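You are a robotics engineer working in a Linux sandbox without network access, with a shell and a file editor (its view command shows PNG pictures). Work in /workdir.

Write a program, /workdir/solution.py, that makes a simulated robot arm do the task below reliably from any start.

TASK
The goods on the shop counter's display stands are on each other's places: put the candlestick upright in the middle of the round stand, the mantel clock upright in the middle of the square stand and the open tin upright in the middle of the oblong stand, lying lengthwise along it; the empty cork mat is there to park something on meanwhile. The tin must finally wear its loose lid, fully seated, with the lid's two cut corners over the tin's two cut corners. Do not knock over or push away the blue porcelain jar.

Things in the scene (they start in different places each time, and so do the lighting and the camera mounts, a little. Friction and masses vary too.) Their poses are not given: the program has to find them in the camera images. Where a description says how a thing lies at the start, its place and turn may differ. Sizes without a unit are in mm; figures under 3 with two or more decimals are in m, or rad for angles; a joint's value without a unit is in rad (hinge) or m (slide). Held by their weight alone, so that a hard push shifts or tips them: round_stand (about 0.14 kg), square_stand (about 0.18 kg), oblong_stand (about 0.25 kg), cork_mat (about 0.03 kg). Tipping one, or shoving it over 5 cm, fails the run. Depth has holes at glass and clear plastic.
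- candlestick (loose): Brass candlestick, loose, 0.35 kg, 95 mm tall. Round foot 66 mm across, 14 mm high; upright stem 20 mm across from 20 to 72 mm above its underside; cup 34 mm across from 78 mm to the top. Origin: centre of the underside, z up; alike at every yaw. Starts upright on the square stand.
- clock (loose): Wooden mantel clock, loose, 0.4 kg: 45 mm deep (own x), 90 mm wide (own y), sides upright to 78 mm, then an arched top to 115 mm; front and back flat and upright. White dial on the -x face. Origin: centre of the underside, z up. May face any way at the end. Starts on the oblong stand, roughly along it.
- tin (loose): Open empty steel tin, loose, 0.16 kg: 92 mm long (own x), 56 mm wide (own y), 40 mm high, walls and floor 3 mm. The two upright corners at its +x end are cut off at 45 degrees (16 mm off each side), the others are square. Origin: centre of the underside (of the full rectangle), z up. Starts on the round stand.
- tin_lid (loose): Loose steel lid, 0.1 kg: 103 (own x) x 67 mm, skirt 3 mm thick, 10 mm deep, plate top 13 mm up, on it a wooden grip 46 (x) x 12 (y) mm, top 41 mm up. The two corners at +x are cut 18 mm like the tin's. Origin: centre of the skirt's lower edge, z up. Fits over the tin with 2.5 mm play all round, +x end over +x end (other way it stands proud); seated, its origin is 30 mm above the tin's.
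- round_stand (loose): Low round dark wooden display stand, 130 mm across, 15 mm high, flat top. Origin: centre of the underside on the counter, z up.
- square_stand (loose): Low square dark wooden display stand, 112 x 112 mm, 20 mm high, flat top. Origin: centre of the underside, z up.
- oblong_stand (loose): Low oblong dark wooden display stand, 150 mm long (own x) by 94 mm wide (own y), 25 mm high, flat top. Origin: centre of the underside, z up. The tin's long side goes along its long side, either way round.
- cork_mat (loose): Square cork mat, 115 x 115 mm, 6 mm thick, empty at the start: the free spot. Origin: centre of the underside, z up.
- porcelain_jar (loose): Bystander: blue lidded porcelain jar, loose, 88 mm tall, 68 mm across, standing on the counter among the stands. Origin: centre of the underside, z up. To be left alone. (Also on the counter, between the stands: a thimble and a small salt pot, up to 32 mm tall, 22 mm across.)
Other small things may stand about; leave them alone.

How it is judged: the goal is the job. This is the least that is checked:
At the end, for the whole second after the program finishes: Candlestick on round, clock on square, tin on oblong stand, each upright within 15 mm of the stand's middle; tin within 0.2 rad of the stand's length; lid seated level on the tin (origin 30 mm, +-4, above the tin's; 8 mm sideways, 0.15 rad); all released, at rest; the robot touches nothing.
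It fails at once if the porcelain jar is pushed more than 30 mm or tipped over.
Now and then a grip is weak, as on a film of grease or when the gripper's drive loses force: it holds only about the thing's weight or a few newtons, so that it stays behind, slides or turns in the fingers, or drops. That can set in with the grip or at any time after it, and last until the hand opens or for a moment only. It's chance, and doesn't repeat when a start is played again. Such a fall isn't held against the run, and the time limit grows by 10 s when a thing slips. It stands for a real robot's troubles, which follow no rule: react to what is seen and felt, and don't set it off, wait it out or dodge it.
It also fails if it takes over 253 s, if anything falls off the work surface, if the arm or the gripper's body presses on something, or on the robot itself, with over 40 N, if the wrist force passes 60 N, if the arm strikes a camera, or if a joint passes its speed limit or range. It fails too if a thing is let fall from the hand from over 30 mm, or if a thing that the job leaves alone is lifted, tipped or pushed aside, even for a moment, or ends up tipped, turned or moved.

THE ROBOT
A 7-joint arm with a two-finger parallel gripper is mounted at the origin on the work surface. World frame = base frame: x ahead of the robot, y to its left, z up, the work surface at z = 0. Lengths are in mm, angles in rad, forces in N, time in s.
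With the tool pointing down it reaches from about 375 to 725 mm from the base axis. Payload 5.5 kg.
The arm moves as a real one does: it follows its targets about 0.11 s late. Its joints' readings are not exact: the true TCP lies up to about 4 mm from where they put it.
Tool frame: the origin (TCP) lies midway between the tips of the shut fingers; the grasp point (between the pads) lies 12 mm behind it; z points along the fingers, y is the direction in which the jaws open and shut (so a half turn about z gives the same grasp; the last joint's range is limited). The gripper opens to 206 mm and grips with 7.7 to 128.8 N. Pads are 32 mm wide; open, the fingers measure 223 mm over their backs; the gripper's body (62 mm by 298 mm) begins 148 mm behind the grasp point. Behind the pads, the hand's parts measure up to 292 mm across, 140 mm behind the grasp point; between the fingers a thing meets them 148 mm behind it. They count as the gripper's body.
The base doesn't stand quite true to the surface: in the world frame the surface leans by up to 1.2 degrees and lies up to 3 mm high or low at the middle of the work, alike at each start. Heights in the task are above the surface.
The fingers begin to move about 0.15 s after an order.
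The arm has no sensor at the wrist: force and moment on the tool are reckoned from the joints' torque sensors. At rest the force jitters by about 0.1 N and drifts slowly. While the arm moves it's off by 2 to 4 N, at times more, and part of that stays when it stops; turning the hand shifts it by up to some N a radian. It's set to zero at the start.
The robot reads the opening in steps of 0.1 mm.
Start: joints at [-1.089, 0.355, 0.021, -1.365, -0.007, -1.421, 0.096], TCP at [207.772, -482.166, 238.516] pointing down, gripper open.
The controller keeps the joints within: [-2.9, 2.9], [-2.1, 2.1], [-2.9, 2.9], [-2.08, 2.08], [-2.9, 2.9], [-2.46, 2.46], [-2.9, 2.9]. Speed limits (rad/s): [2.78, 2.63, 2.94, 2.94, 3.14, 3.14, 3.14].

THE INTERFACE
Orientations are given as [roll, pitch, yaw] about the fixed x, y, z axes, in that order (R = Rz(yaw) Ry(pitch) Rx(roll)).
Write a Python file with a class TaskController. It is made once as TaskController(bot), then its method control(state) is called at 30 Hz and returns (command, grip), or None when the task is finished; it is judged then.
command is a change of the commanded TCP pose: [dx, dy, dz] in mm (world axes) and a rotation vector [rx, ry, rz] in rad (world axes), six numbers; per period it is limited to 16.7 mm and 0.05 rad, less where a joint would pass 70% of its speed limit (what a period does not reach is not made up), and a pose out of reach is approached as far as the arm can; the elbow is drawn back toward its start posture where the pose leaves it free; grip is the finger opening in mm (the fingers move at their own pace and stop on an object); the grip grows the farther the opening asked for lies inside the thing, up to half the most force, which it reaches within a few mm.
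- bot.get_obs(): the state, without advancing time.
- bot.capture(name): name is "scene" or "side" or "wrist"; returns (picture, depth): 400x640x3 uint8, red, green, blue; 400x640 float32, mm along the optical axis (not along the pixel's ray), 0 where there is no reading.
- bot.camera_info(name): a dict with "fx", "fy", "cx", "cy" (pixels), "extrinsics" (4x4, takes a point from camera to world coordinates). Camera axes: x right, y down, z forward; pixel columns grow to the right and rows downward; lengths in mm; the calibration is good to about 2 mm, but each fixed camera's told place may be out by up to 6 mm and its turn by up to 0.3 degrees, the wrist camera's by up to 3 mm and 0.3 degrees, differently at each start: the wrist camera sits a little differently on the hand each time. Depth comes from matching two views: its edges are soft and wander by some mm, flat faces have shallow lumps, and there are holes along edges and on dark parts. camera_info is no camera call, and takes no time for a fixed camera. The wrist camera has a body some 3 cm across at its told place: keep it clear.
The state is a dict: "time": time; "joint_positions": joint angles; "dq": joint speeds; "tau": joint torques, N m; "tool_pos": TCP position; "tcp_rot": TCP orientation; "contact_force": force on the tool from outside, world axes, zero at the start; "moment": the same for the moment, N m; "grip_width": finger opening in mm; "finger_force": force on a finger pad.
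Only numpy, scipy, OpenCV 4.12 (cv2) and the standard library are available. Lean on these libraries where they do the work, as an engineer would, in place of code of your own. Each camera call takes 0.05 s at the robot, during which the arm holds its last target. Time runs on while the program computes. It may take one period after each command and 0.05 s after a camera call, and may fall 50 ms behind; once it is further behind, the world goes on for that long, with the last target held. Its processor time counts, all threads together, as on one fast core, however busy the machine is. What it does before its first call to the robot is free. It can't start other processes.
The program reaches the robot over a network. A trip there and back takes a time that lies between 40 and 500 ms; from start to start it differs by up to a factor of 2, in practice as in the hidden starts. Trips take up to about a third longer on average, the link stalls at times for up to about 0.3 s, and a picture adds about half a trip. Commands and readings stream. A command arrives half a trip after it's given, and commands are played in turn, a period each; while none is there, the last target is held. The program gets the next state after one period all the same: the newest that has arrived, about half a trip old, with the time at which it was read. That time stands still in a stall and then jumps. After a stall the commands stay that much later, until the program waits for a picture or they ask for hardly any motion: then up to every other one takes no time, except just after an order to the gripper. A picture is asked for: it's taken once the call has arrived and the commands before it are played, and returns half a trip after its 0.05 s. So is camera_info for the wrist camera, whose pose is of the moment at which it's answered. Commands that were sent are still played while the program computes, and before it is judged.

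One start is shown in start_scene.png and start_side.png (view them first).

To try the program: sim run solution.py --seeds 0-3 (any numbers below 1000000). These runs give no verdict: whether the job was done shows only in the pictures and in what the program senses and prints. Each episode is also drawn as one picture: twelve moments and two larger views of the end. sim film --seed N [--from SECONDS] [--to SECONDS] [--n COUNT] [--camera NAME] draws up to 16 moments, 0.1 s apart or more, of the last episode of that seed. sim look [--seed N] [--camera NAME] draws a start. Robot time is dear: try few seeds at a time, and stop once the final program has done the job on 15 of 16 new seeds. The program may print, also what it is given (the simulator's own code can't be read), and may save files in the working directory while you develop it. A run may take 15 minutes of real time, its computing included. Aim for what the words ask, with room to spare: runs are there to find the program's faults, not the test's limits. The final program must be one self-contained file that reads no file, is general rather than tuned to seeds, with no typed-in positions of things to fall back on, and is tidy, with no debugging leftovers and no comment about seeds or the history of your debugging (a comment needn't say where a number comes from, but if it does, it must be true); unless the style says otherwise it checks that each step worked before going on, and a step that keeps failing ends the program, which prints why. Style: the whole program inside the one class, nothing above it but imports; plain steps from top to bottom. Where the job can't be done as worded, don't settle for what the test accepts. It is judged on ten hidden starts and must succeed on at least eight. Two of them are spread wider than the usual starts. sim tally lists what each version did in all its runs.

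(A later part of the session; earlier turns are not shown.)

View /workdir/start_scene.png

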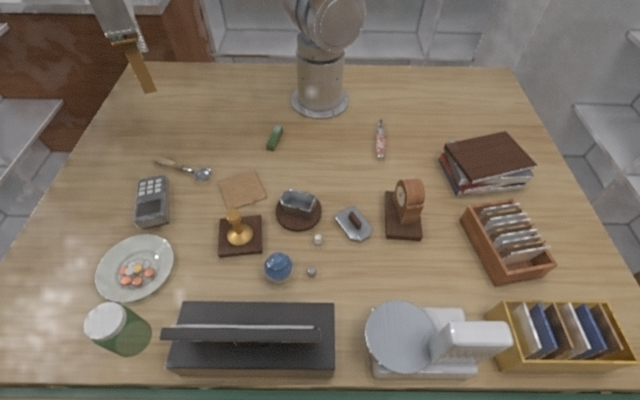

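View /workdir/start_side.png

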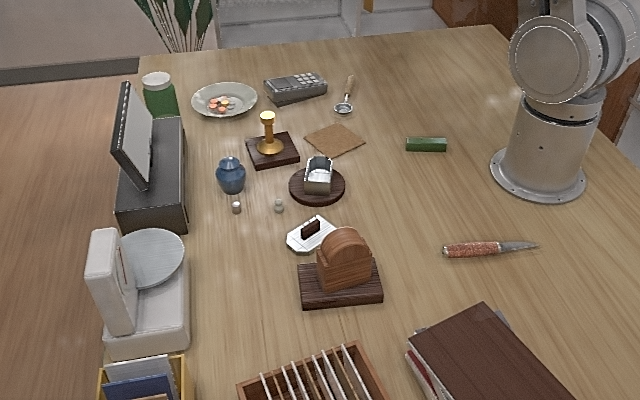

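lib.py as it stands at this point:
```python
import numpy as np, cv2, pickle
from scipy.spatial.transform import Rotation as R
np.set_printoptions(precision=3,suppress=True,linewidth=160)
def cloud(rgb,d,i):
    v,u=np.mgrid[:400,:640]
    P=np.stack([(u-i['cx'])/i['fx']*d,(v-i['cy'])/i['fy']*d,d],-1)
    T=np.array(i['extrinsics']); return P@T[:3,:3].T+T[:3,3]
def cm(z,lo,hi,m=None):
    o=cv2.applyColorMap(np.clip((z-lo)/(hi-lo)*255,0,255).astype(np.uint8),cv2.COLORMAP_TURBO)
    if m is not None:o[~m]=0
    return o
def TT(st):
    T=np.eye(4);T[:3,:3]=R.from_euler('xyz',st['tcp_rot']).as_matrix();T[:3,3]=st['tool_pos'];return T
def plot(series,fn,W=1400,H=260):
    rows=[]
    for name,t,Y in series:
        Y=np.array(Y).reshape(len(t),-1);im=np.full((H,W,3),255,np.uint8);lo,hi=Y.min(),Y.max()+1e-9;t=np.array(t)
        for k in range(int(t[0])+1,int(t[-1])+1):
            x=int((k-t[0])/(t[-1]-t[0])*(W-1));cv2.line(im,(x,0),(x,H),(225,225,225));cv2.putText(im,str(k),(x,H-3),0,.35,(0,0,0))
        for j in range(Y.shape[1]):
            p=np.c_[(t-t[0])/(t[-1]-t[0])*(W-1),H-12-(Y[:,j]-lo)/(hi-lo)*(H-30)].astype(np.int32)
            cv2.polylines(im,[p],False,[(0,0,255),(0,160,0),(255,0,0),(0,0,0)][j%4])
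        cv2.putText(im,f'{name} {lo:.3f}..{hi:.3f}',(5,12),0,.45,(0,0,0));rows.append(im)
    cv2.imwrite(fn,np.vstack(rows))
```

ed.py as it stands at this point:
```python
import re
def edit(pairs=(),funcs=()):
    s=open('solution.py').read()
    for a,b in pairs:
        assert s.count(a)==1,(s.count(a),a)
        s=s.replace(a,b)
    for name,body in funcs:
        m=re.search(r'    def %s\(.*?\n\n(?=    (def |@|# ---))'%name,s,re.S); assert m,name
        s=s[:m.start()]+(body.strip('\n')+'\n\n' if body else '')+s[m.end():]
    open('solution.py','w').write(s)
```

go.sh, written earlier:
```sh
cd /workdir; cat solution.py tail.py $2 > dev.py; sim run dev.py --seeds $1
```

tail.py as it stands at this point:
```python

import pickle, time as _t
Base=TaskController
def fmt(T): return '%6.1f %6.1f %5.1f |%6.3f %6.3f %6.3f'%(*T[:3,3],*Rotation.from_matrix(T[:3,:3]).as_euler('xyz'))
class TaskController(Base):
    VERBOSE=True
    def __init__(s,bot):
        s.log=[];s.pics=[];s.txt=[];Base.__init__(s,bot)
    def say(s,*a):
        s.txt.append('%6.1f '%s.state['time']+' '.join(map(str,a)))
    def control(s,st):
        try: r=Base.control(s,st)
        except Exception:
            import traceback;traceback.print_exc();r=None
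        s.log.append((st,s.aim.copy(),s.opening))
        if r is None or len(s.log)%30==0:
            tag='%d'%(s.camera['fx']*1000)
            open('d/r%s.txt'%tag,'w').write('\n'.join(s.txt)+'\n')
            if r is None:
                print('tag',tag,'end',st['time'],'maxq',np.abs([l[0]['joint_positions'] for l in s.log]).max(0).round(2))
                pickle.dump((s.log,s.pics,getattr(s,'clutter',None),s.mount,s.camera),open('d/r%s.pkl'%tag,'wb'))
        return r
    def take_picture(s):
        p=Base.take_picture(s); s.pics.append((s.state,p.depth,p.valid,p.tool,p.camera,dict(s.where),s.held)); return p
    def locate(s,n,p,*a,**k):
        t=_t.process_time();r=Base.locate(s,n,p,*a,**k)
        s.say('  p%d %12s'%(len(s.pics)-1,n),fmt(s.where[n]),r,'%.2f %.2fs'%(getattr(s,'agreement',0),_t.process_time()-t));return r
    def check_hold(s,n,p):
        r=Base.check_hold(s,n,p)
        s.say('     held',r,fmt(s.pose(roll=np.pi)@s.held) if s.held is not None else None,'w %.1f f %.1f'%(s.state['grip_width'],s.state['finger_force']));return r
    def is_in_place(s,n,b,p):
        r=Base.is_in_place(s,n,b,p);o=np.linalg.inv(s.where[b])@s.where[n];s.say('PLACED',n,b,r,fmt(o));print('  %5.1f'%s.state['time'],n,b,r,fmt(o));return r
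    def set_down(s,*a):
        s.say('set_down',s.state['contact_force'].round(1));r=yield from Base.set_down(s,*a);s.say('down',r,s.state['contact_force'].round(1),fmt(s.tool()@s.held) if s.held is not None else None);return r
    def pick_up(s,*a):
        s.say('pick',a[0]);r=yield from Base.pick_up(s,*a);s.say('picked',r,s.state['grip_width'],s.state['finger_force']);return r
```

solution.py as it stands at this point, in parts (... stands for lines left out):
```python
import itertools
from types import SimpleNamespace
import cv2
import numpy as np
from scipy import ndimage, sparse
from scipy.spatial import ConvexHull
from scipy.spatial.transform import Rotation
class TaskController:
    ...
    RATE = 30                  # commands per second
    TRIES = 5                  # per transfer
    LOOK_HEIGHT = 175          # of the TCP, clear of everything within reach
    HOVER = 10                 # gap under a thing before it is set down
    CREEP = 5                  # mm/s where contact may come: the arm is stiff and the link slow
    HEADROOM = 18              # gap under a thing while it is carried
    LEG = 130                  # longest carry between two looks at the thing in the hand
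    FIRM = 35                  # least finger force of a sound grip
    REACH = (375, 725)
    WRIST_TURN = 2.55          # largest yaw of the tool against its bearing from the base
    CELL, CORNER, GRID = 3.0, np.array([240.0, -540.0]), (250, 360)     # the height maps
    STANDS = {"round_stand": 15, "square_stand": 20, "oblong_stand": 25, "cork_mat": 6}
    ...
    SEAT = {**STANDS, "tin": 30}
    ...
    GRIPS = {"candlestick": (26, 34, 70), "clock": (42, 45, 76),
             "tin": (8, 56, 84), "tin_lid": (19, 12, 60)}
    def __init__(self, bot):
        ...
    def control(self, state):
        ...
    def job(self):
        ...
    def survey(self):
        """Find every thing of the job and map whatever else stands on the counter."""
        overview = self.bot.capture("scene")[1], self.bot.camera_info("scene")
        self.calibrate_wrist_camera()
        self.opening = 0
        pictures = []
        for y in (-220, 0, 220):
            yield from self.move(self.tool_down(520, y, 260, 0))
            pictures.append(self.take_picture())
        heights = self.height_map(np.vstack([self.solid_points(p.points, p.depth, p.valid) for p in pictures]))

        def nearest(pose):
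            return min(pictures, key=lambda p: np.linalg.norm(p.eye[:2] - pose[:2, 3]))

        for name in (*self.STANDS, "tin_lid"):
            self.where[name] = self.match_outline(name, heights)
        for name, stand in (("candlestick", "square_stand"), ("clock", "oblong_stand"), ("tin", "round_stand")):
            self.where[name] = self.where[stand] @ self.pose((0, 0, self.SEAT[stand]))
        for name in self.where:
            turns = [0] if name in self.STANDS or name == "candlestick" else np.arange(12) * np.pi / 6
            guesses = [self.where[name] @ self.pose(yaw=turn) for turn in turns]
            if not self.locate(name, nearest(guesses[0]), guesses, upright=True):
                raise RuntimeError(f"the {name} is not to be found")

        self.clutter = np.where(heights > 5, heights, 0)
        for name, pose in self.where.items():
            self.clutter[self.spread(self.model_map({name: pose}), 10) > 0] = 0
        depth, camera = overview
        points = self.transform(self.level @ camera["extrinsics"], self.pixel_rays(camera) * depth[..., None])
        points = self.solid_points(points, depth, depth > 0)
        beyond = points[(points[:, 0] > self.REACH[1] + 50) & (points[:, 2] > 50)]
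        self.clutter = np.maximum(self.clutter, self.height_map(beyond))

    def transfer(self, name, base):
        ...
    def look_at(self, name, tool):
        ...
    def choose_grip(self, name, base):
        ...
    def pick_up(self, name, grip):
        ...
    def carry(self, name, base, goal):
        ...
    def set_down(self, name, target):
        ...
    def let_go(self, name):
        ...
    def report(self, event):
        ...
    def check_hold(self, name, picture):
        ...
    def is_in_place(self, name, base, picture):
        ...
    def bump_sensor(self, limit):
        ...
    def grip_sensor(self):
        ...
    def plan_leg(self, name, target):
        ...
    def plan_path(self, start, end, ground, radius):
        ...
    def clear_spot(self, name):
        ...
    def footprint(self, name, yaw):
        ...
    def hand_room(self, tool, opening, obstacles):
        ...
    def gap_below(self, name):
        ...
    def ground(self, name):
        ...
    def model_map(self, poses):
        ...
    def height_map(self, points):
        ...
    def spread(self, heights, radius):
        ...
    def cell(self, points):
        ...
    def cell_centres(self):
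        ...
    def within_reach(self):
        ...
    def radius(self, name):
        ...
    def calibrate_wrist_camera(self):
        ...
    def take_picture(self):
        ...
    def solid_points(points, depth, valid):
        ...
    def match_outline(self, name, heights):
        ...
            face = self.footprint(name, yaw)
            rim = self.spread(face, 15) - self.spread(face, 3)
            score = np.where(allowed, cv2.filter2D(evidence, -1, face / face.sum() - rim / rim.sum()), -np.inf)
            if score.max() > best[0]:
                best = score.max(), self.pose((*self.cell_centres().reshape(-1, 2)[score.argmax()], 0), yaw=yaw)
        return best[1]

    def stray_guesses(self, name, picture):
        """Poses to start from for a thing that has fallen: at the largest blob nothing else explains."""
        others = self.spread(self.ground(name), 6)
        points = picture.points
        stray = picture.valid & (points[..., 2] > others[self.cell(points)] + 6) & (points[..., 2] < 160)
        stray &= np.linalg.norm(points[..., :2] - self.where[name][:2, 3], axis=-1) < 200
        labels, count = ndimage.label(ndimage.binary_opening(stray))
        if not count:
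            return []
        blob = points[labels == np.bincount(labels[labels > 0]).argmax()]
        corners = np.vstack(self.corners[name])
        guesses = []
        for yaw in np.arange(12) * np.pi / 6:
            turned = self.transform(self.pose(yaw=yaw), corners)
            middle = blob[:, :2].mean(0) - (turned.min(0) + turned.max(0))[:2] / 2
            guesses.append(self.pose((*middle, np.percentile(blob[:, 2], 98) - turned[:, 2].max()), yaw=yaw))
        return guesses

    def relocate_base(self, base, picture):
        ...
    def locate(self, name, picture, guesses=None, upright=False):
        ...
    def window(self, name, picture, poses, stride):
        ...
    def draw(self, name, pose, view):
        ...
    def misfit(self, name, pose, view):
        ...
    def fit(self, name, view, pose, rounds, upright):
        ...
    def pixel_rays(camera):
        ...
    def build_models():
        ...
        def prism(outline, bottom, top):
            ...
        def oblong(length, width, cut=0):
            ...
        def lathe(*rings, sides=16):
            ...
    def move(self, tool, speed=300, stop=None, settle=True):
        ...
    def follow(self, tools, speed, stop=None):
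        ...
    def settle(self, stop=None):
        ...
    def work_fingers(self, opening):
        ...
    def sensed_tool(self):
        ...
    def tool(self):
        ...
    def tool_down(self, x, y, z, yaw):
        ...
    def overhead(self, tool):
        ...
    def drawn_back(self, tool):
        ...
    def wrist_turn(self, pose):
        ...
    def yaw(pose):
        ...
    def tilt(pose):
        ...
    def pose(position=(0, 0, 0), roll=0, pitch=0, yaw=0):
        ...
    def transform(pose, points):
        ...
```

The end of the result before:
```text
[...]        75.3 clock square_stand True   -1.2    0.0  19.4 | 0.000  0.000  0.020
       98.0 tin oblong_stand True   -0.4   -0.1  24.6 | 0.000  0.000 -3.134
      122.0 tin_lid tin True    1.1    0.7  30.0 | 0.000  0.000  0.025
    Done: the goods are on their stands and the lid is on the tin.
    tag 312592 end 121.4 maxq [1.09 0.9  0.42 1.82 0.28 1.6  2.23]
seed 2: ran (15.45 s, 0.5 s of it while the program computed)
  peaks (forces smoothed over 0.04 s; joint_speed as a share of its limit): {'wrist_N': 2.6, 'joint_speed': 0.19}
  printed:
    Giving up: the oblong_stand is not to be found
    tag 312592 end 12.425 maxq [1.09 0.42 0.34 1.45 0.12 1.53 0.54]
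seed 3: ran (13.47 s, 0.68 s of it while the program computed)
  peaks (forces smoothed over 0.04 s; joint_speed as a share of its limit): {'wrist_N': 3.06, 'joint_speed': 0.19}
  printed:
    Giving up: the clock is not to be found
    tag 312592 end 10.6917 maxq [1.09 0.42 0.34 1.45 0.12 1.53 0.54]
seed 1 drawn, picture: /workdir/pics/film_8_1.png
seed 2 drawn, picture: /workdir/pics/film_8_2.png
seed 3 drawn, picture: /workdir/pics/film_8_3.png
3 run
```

```bash
cd /workdir; cat d/r312592.txt; sed -i "s/tag='%d'%(s.camera\['fx'\]\*1000)/tag=s.tag/; s/s.log=\[\];s.pics/s.tag='%d'%(bot.camera_info('scene')['extrinsics'][0][3]*100%10000);s.log=[];s.pics/" tail.py
cat > pv.py <<'E'
from lib import *
import sys
from solution import TaskController as C
log,pics,clutter,mount,cam=pickle.load(open('d/r%s.pkl'%sys.argv[1],'rb'))
ims=[]
corners=C.build_models()
for k in map(int,sys.argv[2:]):
    st,d,valid,tool,camera,where,held=pics[k]
    if k+1<len(pics): where=pics[k+1][5]
    im=cm(cloud(None,d,dict(cam,extrinsics=camera))[...,2],-5,145,d>0);im[~valid]//=3
    for n,T in where.items():
        for part in corners[n]:
            c=C.transform(np.linalg.inv(camera)@T,part);p=c[:,:2]/c[:,2:]*cam['fx']+(cam['cx'],cam['cy'])
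            cv2.polylines(im,[cv2.convexHull((p*16).astype(np.int32))],True,(255,255,255),1,8,4)
    ims.append(im)
if clutter is not None: ims.append(cv2.resize(cm(clutter,0,150),(640,400)))
if len(ims)%2: ims.append(ims[0]*0)
cv2.imwrite('m.png',np.vstack([np.hstack(ims[i:i+2]) for i in range(0,len(ims),2)]))
E
python3 pv.py 312592 0 1 2
```

View /workdir/m.png

```text
  11.4   p2  round_stand  475.5  -61.3   0.0 | 0.000  0.000  0.000 True 0.86 0.04s
  11.4   p2 square_stand  557.3 -224.9   0.0 | 0.000  0.000  1.484 True 0.88 0.03s
  11.4   p2 oblong_stand  664.2  177.2   0.0 | 0.000  0.000  0.036 True 0.63 0.05s
  11.4   p2     cork_mat  481.5  133.4   0.0 | 0.000  0.000  1.211 True 1.00 0.03s
  11.4   p2      tin_lid  697.5  -81.8  -0.4 | 0.000  0.000  1.236 True 0.97 0.38s
  11.4   p2  candlestick  566.1 -226.9  20.8 | 0.000  0.000  1.440 True 0.88 0.06s
  11.4   p2        clock  657.4  184.8  24.8 | 0.000  0.000  1.581 True 0.92 0.42s
  11.4   p2          tin  474.1  -67.8  14.8 | 0.000  0.000  0.204 True 0.86 0.74s
  15.4   p3          tin  473.9  -67.9  14.9 | 0.004  0.002  0.219 True 0.89 0.20s
  15.4   p3          tin  474.0  -67.9  14.8 | 0.000  0.000  0.219 True 0.90 0.06s
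  15.4 pick tin
  20.1 picked True 55.747 64.39688444137573
  20.8   p4          tin  476.4  -67.9  32.8 |-0.004 -0.006  0.218 True 0.92 0.40s
  20.8      held firm    0.8   -0.0  -8.2 |-0.005 -0.002  0.000 w 55.7 f 64.4
  22.4   p5          tin  473.4   27.8  34.6 | 0.003 -0.003  0.702 True 0.91 0.45s
  22.4      held firm    0.8    0.1  -8.2 |-0.004 -0.004  0.005 w 55.7 f 64.4
  25.3   p6          tin  482.2  133.4  16.8 | 0.002 -0.002  1.207 True 0.92 0.46s
  25.3      held firm    0.9    0.2  -8.2 |-0.000 -0.002  0.000 w 55.7 f 64.4
  25.3   p6     cork_mat  482.5  131.1   0.0 | 0.000  0.000  1.220 True 0.87 0.05s
  25.3 set_down [-1.5  7.2 -1.6]
  28.2 down None [-0.7  6.7 -1.7]  482.6  130.8   6.3 | 0.000 -0.001  1.220
  32.2   p7          tin  482.5  131.4   5.7 | 0.000  0.004  1.226 True 0.90 0.18s
  32.2   p7          tin  482.5  131.5   5.7 | 0.000  0.000  1.225 True 0.90 0.09s
  32.2   p7     cork_mat  481.6  132.3   0.0 | 0.000  0.000  1.222 True 0.97 0.05s
  32.2 PLACED tin cork_mat True   -0.4   -1.1   5.7 | 0.000  0.000  0.003
  35.7   p8  candlestick  567.9 -227.1  20.5 |-0.009 -0.003  1.440 True 0.91 0.06s
  35.7   p8  candlestick  567.3 -227.2  20.7 | 0.000  0.000  1.440 True 0.92 0.05s
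  35.7 pick candlestick
  40.4 picked True 32.099999999999994 39.67449307652714
  41.1   p9  candlestick  568.2 -228.4  38.4 |-0.004  0.003  1.440 True 0.90 0.17s
  41.1      held firm   -0.7   -0.1 -27.4 | 0.003  0.003  1.571 w 32.1 f 39.7
  42.8   p10  candlestick  515.8 -143.8  38.1 | 0.005 -0.017  1.490 True 0.90 0.18s
  42.8      held firm   -0.4    0.9 -27.8 | 0.000 -0.013  1.572 w 32.1 f 39.7
  45.1   p11  candlestick  473.7  -62.7  25.0 | 0.013  0.013  1.550 True 0.90 0.24s
  45.1      held firm   -2.5    0.3 -29.3 | 0.021  0.000  1.552 w 32.1 f 39.7
  45.1   p11  round_stand  477.0  -61.3   0.0 | 0.000  0.000  0.000 True 0.97 0.03s
  45.1 set_down [ 1.5  3.8 -3.6]
  47.8 down None [1.3 4.2 4.8]  477.3  -61.7  15.3 |-0.001  0.000  1.571
  51.3   p12  candlestick  477.3  -60.8  15.5 |-0.005 -0.006  1.571 True 0.91 0.08s
  51.3   p12  candlestick  477.0  -61.2  15.6 | 0.000  0.000  1.571 True 0.92 0.04s
  51.3   p12  round_stand  477.0  -62.1   0.0 | 0.000  0.000  0.000 True 0.95 0.02s
  51.3 PLACED candlestick round_stand True   -0.0    0.9  15.6 | 0.000  0.000  1.571
  54.2   p13        clock  658.3  182.0  24.4 | 0.009  0.029  1.589 True 0.90 0.11s
  54.2   p13        clock  658.8  184.7  24.4 | 0.000  0.000  1.581 True 0.89 0.08s
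  54.2 pick clock
  58.6 picked True 44.726 64.38979625701904
  59.1   p14        clock  660.7  183.9  42.1 |-0.003  0.011  1.581 True 0.94 0.20s
  59.1      held firm    0.6   -0.9 -42.3 | 0.001  0.010  1.571 w 44.7 f 64.4
  61.0   p15        clock  680.6   73.8  36.7 | 0.002 -0.043  1.539 True 0.94 0.22s
  61.0      held firm    0.3    2.9 -42.3 | 0.004 -0.034  1.564 w 44.7 f 64.4
  63.0   p16        clock  683.0  -42.0  60.3 |-0.009  0.049  1.528 True 0.93 0.23s
  63.0      held firm    0.6   -1.3 -42.4 | 0.000  0.015  1.577 w 44.7 f 64.4
  64.8   p17        clock  668.7 -150.8  50.4 | 0.015 -0.032  1.497 True 0.93 0.27s
  64.8      held firm    0.1    1.2 -42.4 | 0.006 -0.015  1.576 w 44.7 f 64.4
  66.5   p18        clock  616.8 -203.6  40.9 |-0.000 -0.007  1.458 True 0.94 0.26s
  66.5      held firm    0.0    2.3 -42.3 | 0.009 -0.025  1.565 w 44.7 f 64.4
  68.9   p19        clock  557.9 -226.4  30.5 |-0.010  0.014  1.488 True 0.94 0.22s
  68.9      held firm    0.5    1.2 -42.3 | 0.001 -0.011  1.570 w 44.7 f 64.4
  68.9   p19 square_stand  556.8 -225.5   0.0 | 0.000  0.000  1.493 True 0.91 0.03s
  68.9 set_down [ 3.1  4.9 -3.9]
  71.7 down None [2.8 3.3 0.4]  557.4 -225.1  19.9 |-0.001 -0.001  1.494
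  75.3   p20        clock  556.9 -227.9  19.6 | 0.002  0.018  1.502 True 0.90 0.08s
  75.3   p20        clock  557.1 -226.4  19.4 | 0.000  0.000  1.505 True 0.90 0.05s
  75.3   p20 square_stand  557.3 -225.2   0.0 | 0.000  0.000  1.485 True 0.93 0.04s
  75.3 PLACED clock square_stand True   -1.2    0.0  19.4 | 0.000  0.000  0.020
  79.8   p21          tin  484.7  133.0   5.8 |-0.044 -0.003  1.222 True 0.87 0.17s
  79.8   p21          tin  483.5  133.4   5.7 | 0.000  0.000  1.222 True 0.89 0.10s
  79.8 pick tin
  84.4 picked True 55.747 64.37853813171387
  85.1   p22          tin  483.8  132.4  24.5 | 0.002  0.001  1.229 True 0.92 0.48s
  85.1      held firm    0.8   -0.1  -7.2 | 0.003  0.002 -3.135 w 55.7 f 64.4
  87.2   p23          tin  573.0  186.8  43.6 |-0.005 -0.004  2.260 True 0.92 0.38s
  87.2      held firm    0.6    0.0  -7.4 |-0.002 -0.003 -3.132 w 55.7 f 64.4
  90.2   p24          tin  664.5  176.8  35.1 | 0.004  0.005 -3.111 True 0.93 0.50s
  90.2      held firm    0.6    0.1  -7.3 |-0.001  0.000 -3.138 w 55.7 f 64.4
  90.2   p24 oblong_stand  665.9  177.0   0.0 | 0.000  0.000  0.030 True 0.84 0.04s
  90.2 set_down [ 0.9  4.8 -1.6]
  92.9 down None [ 2.5  4.8 -1.2]  666.0  176.6  25.2 | 0.000  0.001 -3.112
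  98.0   p25          tin  665.7  177.9  24.8 |-0.034  0.002 -3.094 True 0.89 0.18s
  98.0   p25          tin  665.8  177.3  24.6 | 0.000  0.000 -3.102 True 0.89 0.11s
  98.0   p25 oblong_stand  666.2  177.4   0.0 | 0.000  0.000  0.032 True 0.88 0.05s
  98.0 PLACED tin oblong_stand True   -0.4   -0.1  24.6 | 0.000  0.000 -3.134
 101.7   p26      tin_lid  701.6  -80.5  -0.2 | 0.006  0.001  1.232 True 0.97 0.10s
 101.7   p26      tin_lid  701.8  -80.5  -0.2 | 0.000  0.000  1.241 True 0.96 0.05s
 101.7 pick tin_lid
 106.6 picked True 11.77 64.38061237335205
 107.1   p27      tin_lid  703.0  -82.6  18.4 |-0.004  0.000  1.238 True 0.95 0.29s
 107.1      held firm    1.3   -0.1 -19.8 | 0.001  0.000  3.139 w 11.8 f 64.4
 108.8   p28      tin_lid  688.0   -0.9  17.1 | 0.009 -0.003  1.836 True 0.95 0.25s
 108.8      held firm    1.6   -0.0 -19.8 | 0.001  0.001  3.136 w 11.8 f 64.4
 110.8   p29      tin_lid  689.6   90.8  83.8 |-0.011  0.008  2.517 True 0.92 0.18s
 110.8      held firm    1.7   -0.1 -19.8 | 0.001  0.001 -3.140 w 11.8 f 64.4
 113.5   p30      tin_lid  666.2  177.0  76.3 |-0.003 -0.001 -3.111 True 0.92 0.16s
 113.5      held firm    1.5    0.1 -19.8 |-0.003  0.002  3.135 w 11.8 f 64.4
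 113.5   p30 oblong_stand  665.5  177.4   0.0 | 0.000  0.000  0.032 True 0.84 0.04s
 113.5 set_down [ 1.9  4.3 -1.7]
 118.6 down None [1.9 5.6 1.4]  665.3  176.9  54.5 | 0.000  0.001 -3.102
 122.0   p31      tin_lid  664.3  176.9  54.6 | 0.001  0.003 -3.080 True 0.91 0.11s
 122.0   p31      tin_lid  664.4  176.9  54.6 | 0.000  0.000 -3.080 True 0.91 0.08s
 122.0   p31 oblong_stand  665.9  177.7   0.0 | 0.000  0.000  0.030 True 0.83 0.05s
 122.0 PLACED tin_lid tin True    1.1    0.7  30.0 | 0.000  0.000  0.025
```

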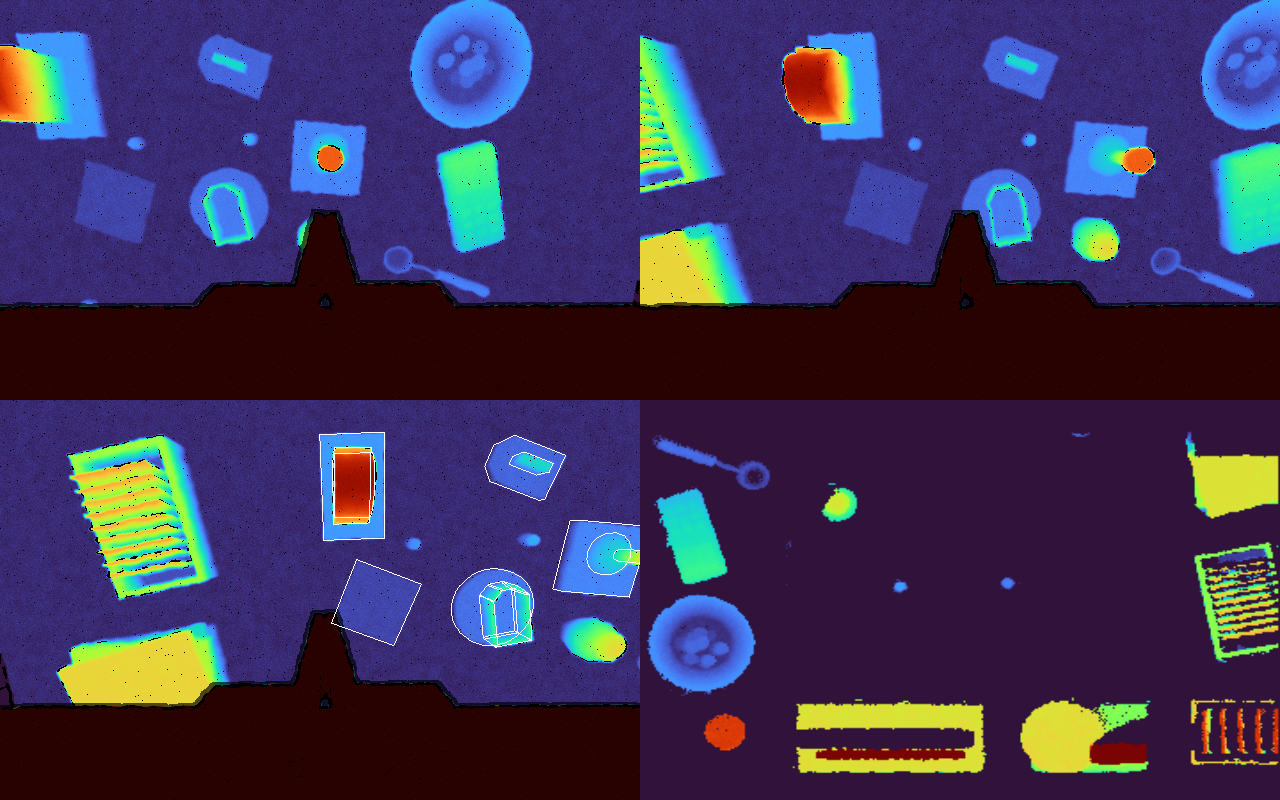

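```bash
cd /workdir; python3 - <<'E'
from ed import edit
edit(pairs=[('''
        def nearest(pose):
            return min(pictures, key=lambda p: np.linalg.norm(p.eye[:2] - pose[:2, 3]))
''',''),
('''        for name in self.where:
''','''        for name in reversed(self.where):
'''),
('''            if not self.locate(name, nearest(guesses[0]), guesses, upright=True):''',
'''            pictures.sort(key=lambda p: self.poorness(name, p))
            if not any(self.locate(name, p, guesses, upright=True) for p in pictures):'''),
('''    def stray_guesses(''','''    def poorness(self, name, picture):
        """How badly a picture shows a thing: from far aside, or partly behind the hand."""
        hidden = 1 - self.window(name, picture, [self.where[name]], 2).valid.mean()
        return np.linalg.norm(picture.eye[:2] - self.where[name][:2, 3]) + 1000 * hidden

    def stray_guesses('''),
('''        for name, stand in (("candlestick", "square_stand"), ("clock", "oblong_stand"), ("tin", "round_stand")):
            self.where[name] = self.where[stand] @ self.pose((0, 0, self.SEAT[stand]))
''','''        for name, stand in (("candlestick", "square_stand"), ("clock", "oblong_stand"), ("tin", "round_stand")):
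            above = (self.model_map({stand: self.where[stand]}) > 0) & (heights > self.SEAT[stand] + 20)
            if not above.any():
                raise RuntimeError(f"nothing stands on the {stand}")
            self.where[name] = self.pose((*self.cell_centres()[above].mean(0), self.SEAT[stand]))
'''),
])
E
rm d/r*; sh go.sh 2-5; head -10 d/r*.txt
```

```text
seed 2: ran (156.85 s, 4.64 s of it while the program computed)
  peaks (forces smoothed over 0.04 s; joint_speed as a share of its limit): {'wrist_N': 17.18, 'joint_speed': 0.33}
  printed:
       44.5 tin cork_mat True    0.2   -0.6   5.9 | 0.000  0.000 -1.576
       67.7 candlestick round_stand True    0.2   -1.0  16.2 | 0.000  0.000  0.524
       95.0 clock square_stand True   -0.1   -1.4  20.4 | 0.000  0.000  1.575
      118.2 tin oblong_stand True   -0.1    0.7  24.9 | 0.000  0.000 -3.080
      155.2 tin_lid tin True   -0.2   -0.2  30.1 | 0.000  0.000  0.056
    Done: the goods are on their stands and the lid is on the tin.
    tag 6193 end 154.2583 maxq [1.09 0.9  0.55 2.02 0.19 1.57 1.49]
seed 3: ran (134.96 s, 5.47 s of it while the program computed)
  peaks (forces smoothed over 0.04 s; joint_speed as a share of its limit): {'wrist_N': 32.17, 'joint_speed': 0.35}
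  printed:
       32.4 tin cork_mat True    0.1   -0.5   5.9 | 0.000  0.000  0.010
       57.9 candlestick round_stand True    0.5   -0.4  15.9 | 0.000  0.000 -0.524
       80.1 clock square_stand True   -2.7   -0.1  20.3 | 0.000  0.000  0.004
      109.3 tin oblong_stand True   -0.3    0.1  25.1 | 0.000  0.000  3.139
      133.2 tin_lid tin True    0.8    0.5  29.9 | 0.000  0.000  0.015
    Done: the goods are on their stands and the lid is on the tin.
    tag 6117 end 132.6333 maxq [1.09 0.8  0.34 2.06 0.23 1.53 2.4 ]
seed 4: ran (137.46 s, 4.78 s of it while the program computed)
  peaks (forces smoothed over 0.04 s; joint_speed as a share of its limit): {'wrist_N': 34.26, 'joint_speed': 0.34}
  printed:
       34.3 tin cork_mat True   -0.6   -1.0   6.0 | 0.000  0.000  0.015
       54.3 candlestick round_stand True    0.2   -1.5  15.8 | 0.000  0.000  0.000
       74.3 clock square_stand True   -0.8   -0.6  19.9 | 0.000  0.000  0.007
      103.5 tin oblong_stand True   -0.0   -0.6  24.8 | 0.000  0.000  0.004
      135.8 tin_lid tin True   -0.7   -1.1  29.9 | 0.000  0.000 -0.005
    Done: the goods are on their stands and the lid is on the tin.
    tag 5874 end 135.1667 maxq [1.09 0.78 0.34 1.95 0.12 1.53 1.53]
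seed 5: ran (137.34 s, 4.95 s of it while the program computed)
  peaks (forces smoothed over 0.04 s; joint_speed as a share of its limit): {'wrist_N': 53.22, 'joint_speed': 0.35}
  printed:
       33.1 tin cork_mat True    0.4   -0.5   5.7 | 0.000  0.000 -1.573
       53.8 candlestick round_stand True   -0.4    0.3  15.9 | 0.000  0.000  0.524
       78.6 clock square_stand True   -0.2   -0.8  20.3 | 0.000  0.000  0.004
      103.9 tin oblong_stand True   -0.2    0.6  25.1 | 0.000  0.000 -3.122
      135.6 tin_lid tin True   -0.6   -0.3  29.7 | 0.000  0.000  0.024
    Done: the goods are on their stands and the lid is on the tin.
    tag 4896 end 134.8667 maxq [1.09 0.96 0.34 2.04 0.15 1.59 1.65]
seed 2 drawn, picture: /workdir/pics/film_12_2.png
seed 3 drawn, picture: /workdir/pics/film_12_3.png
seed 4 drawn, picture: /workdir/pics/film_12_4.png
seed 5 drawn, picture: /workdir/pics/film_12_5.png
4 run
==> d/r4896.txt <==
  12.4   p2          tin  550.8  111.9  14.8 | 0.000  0.000  0.054 True 0.86 0.44s
  12.4   p2        clock  432.0  253.2  25.0 | 0.000  0.000  1.239 True 0.84 0.23s
  12.4   p2  candlestick  536.8  -76.6  20.7 | 0.000  0.000  0.000 True 0.92 0.03s
  12.4   p2      tin_lid  507.0 -283.5  -0.3 | 0.000  0.000  0.023 True 0.96 0.26s
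  12.4   p2     cork_mat  706.5  -16.6   0.0 | 0.000  0.000  0.020 True 1.00 0.03s
  12.4   p2 oblong_stand  422.5  255.2   0.0 | 0.000  0.000  2.886 True 0.92 0.01s
  12.4   p2 square_stand  541.1  -81.0   0.0 | 0.000  0.000  1.159 True 0.93 0.02s
  12.4   p2  round_stand  547.4  113.5   0.0 | 0.000  0.000  0.000 True 0.88 0.02s
  16.0   p3          tin  551.3  114.6  15.0 | 0.025  0.003  0.053 True 0.90 0.21s
  16.0   p3          tin  551.4  114.1  14.8 | 0.000  0.000  0.063 True 0.90 0.10s

==> d/r5874.txt <==
  12.0   p2          tin  598.1  117.4  14.9 | 0.000  0.000  0.169 True 0.84 0.46s
  12.0   p2        clock  369.0  256.9  25.2 | 0.000  0.000  1.389 True 0.91 0.26s
  12.0   p2  candlestick  440.4   52.2  20.8 | 0.000  0.000  0.000 True 0.88 0.04s
  12.0   p2      tin_lid  601.6 -224.2  -0.2 | 0.000  0.000 -0.756 True 0.97 0.24s
  12.0   p2     cork_mat  428.5 -134.8   0.0 | 0.000  0.000  1.257 True 1.00 0.02s
  12.0   p2 oblong_stand  369.0  260.4   0.0 | 0.000  0.000 -0.020 True 0.98 0.02s
  12.0   p2 square_stand  433.5   53.9   0.0 | 0.000  0.000  1.283 True 0.94 0.01s
  12.0   p2  round_stand  601.2  121.3   0.0 | 0.000  0.000  0.000 True 0.95 0.02s
  15.5   p3          tin  597.2  119.4  15.0 | 0.015 -0.001  0.180 True 0.89 0.12s
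  15.5   p3          tin  597.3  118.8  15.0 | 0.000  0.000  0.183 True 0.89 0.04s

==> d/r6117.txt <==
  11.3   p2          tin  478.8 -266.6  15.0 | 0.000  0.000 -0.957 True 0.90 0.44s
  11.3   p2        clock  415.0  207.2  25.4 | 0.000  0.000  1.419 True 0.84 0.24s
  11.3   p2  candlestick  627.0    8.0  21.4 | 0.000  0.000  0.000 True 0.86 0.02s
  11.3   p2      tin_lid  457.4  -69.4  -0.0 | 0.000  0.000 -2.659 True 0.96 0.23s
  11.3   p2     cork_mat  622.4 -177.4   0.0 | 0.000  0.000  0.558 True 1.00 0.02s
  11.3   p2 oblong_stand  412.0  211.6   0.0 | 0.000  0.000  0.008 True 0.97 0.01s
  11.3   p2 square_stand  622.0    2.1   0.0 | 0.000  0.000  1.261 True 0.97 0.02s
  11.3   p2  round_stand  487.5 -267.7   0.0 | 0.000  0.000  0.000 True 0.93 0.02s
  16.4   p3          tin  480.9 -264.7  15.0 |-0.005 -0.005 -0.951 True 0.91 0.12s
  16.4   p3          tin  480.9 -264.5  15.1 | 0.000  0.000 -0.948 True 0.91 0.08s

==> d/r6193.txt <==
  13.4   p2          tin  463.8  275.6  14.9 | 0.000  0.000 -0.889 True 0.92 0.51s
  13.4   p2        clock  574.8 -274.5  25.3 | 0.000  0.000  1.482 True 0.87 0.37s
  13.4   p2  candlestick  435.3  102.9  20.9 | 0.000  0.000  0.000 True 0.91 0.04s
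  13.4   p2      tin_lid  623.9  322.7  -0.2 | 0.000  0.000 -0.016 True 0.97 0.37s
  13.4   p2     cork_mat  346.6 -228.7   0.0 | 0.000  0.000 -0.026 True 1.00 0.02s
  13.4   p2 oblong_stand  573.2 -274.2   0.0 | 0.000  0.000  2.826 True 0.90 0.02s
  13.4   p2 square_stand  448.2  105.1   0.0 | 0.000  0.000  1.171 True 0.97 0.02s
  13.4   p2  round_stand  462.1  281.6   0.0 | 0.000  0.000  0.000 True 0.96 0.02s
  17.4   p3          tin  463.6  274.6  15.2 | 0.011 -0.007 -0.893 True 0.89 0.18s
  17.4   p3          tin  463.5  274.6  15.0 | 0.000  0.000 -0.884 True 0.88 0.06s
```

```bash
cd /workdir; cat > pk.py <<'E'
from lib import *
import glob
for f in sorted(glob.glob('d/r*.pkl')):
    log=pickle.load(open(f,'rb'))[0];last=-9
    F=np.array([l[0]['contact_force'] for l in log]);n=np.linalg.norm(F,axis=1);t=np.array([l[0]['time'] for l in log])
    for k in range(len(n)):
        if n[k]>13 and n[k]==n[max(0,k-40):k+40].max() and t[k]>last+1: last=t[k];print(f,t[k],F[k],log[k][0]['tool_pos'],log[k][2])
    q=np.array([l[0]['joint_positions'] for l in log]);k=q[:,3].argmin();p=log[k][0]['tool_pos'];print('   q4',q[k,3],t[k],np.hypot(*p[:2]),p[2])
E
python3 pk.py; grep -E "held|down|pick" d/r4896.txt
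```

```text
d/r4896.pkl 75.9583 [-11.745   4.546  53.316] [540.187 -83.12   61.225] 76.0
   q4 -2.039634319994333 119.55 380.40201999818726 31.490647375423183
d/r5874.pkl 100.2083 [-3.159 -2.461 36.367] [371.359 256.608  29.125] 84.0
d/r5874.pkl 133.3917 [ 6.183  2.371 23.463] [369.93  256.381  70.138] 60.0
   q4 -1.953160836217036 66.1167 396.2111662677816 75.09702747810229
d/r6117.pkl 54.55 [-5.495  2.695 24.781] [ 488.358 -269.23    38.883] 48.0
d/r6117.pkl 77.075 [-9.145  1.991 30.703] [622.788  -1.072  58.34 ] 76.0
d/r6117.pkl 105.7833 [-3.895  0.264 15.403] [410.648 207.55   30.892] 51.6
d/r6117.pkl 129.7417 [-5.84  -0.201 22.951] [412.149 207.679  70.762] 60.0
   q4 -2.061929746779099 98.4083 376.6945039293722 38.232805480272056
d/r6193.pkl 41.0083 [ 0.151  1.231 16.19 ] [ 351.054 -226.235   10.6  ] 84.0
d/r6193.pkl 64.3417 [-0.723  2.56  18.464] [462.363 277.686  37.677] 70.0
d/r6193.pkl 92.25 [-7.443  2.175 17.014] [450.659 101.604  58.287] 76.0
   q4 -2.016651605473641 34.5333 379.17998529142477 28.62320821141104
  16.0 pick tin
  20.9 picked True 55.961 13.178147077560425
  21.7      held firm    0.3    0.1  -8.3 | 0.005  0.001 -0.002 w 55.7 f 64.4
  23.8      held firm    0.3    0.0  -8.3 | 0.003  0.000 -0.003 w 55.7 f 64.4
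  26.9      held firm    0.3   -0.1  -8.3 | 0.003  0.003  0.001 w 55.7 f 64.4
  26.9 set_down [ 1.3  0.1 -2.1]
  29.5 down None [ 1.  -0.6 -0.9]  704.9  -19.4   6.4 | 0.000 -0.001 -1.547
  36.9 pick candlestick
  42.0 picked True 31.993000000000002 48.539513456780696
  42.8      held firm   -0.1   -0.3 -26.4 |-0.000  0.002  0.524 w 32.0 f 48.5
  44.6      held firm   -0.9   -0.1 -27.7 | 0.002  0.011  0.523 w 32.0 f 48.5
  48.1      held firm   -0.4    0.2 -28.7 | 0.007  0.001  0.535 w 32.0 f 48.5
  48.1 set_down [-0.8 -2.  -4.1]
  50.5 down None [-2.1 -4.4  3.3]  547.8  111.8  15.5 |-0.001 -0.002  0.524
  56.7 pick clock
  61.4 picked True 44.726 64.39758539199829
  62.1      held firm    0.4    0.6 -42.0 | 0.009 -0.007  1.565 w 44.7 f 64.4
  63.2      held firm    1.2    1.9 -46.7 |-0.005 -0.025  1.556 w 44.7 f 64.4
  65.2      held firm    1.3    0.2 -46.8 |-0.007 -0.004  1.566 w 44.7 f 64.4
  67.2      held firm    1.4    0.3 -46.8 |-0.006 -0.005  1.568 w 44.7 f 64.4
  69.3      held firm    1.3   -0.1 -46.8 |-0.006 -0.002  1.567 w 44.7 f 64.4
  72.3      held firm    1.4    0.1 -46.8 |-0.007 -0.003  1.565 w 44.7 f 64.4
  72.3 set_down [ 0.1 -1.8 -5.1]
  75.2 down None [ 0.6 -0.7  6.7]  539.7  -83.0  20.3 |-0.002 -0.000  1.154
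  82.3 pick tin
  87.3 picked True 55.747 64.3978500366211
  88.1      held firm    0.6    0.1  -7.6 | 0.008 -0.000 -0.004 w 55.7 f 64.4
  90.0      held firm    0.5    0.0  -7.6 | 0.004 -0.001 -0.006 w 55.7 f 64.4
  92.3      held firm    0.5    0.1  -7.6 | 0.008  0.001 -0.003 w 55.7 f 64.4
  94.4      held firm    0.5    0.1  -7.5 | 0.009  0.001 -0.003 w 55.7 f 64.4
  97.8      held firm    0.4    0.1  -7.6 | 0.002  0.000 -0.004 w 55.7 f 64.4
  97.8 set_down [-1.5 -2.4 -1.5]
 100.4 down None [ 0.2 -1.8 -0.2]  421.1  250.8  25.2 |-0.000 -0.001 -0.240
 108.4 pick tin_lid
 113.5 picked True 11.77 64.39460635185242
 114.3      held firm    0.8   -0.1 -18.0 |-0.007 -0.001 -0.003 w 11.8 f 64.4
 116.3      held firm    0.8   -0.1 -18.0 |-0.001 -0.000 -0.003 w 11.8 f 64.4
 118.4      held firm    0.7   -0.3 -17.9 |-0.000  0.001  0.008 w 11.8 f 64.4
 120.3      held firm    0.9   -0.2 -17.8 | 0.005 -0.000  0.003 w 11.8 f 64.4
 122.5      held firm    1.0   -0.1 -17.9 | 0.001  0.002 -0.011 w 11.8 f 64.4
 124.3      held firm    0.9    0.0 -17.8 | 0.013  0.007 -0.012 w 11.8 f 64.4
 127.0      held firm    0.9   -0.2 -17.8 | 0.001  0.005 -0.014 w 11.8 f 64.4
 127.0 set_down [ 0.5 -1.4 -1.1]
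 131.5 down None [-0.3 -2.3  4.7]  421.5  250.9  55.4 | 0.000 -0.001 -0.223
```

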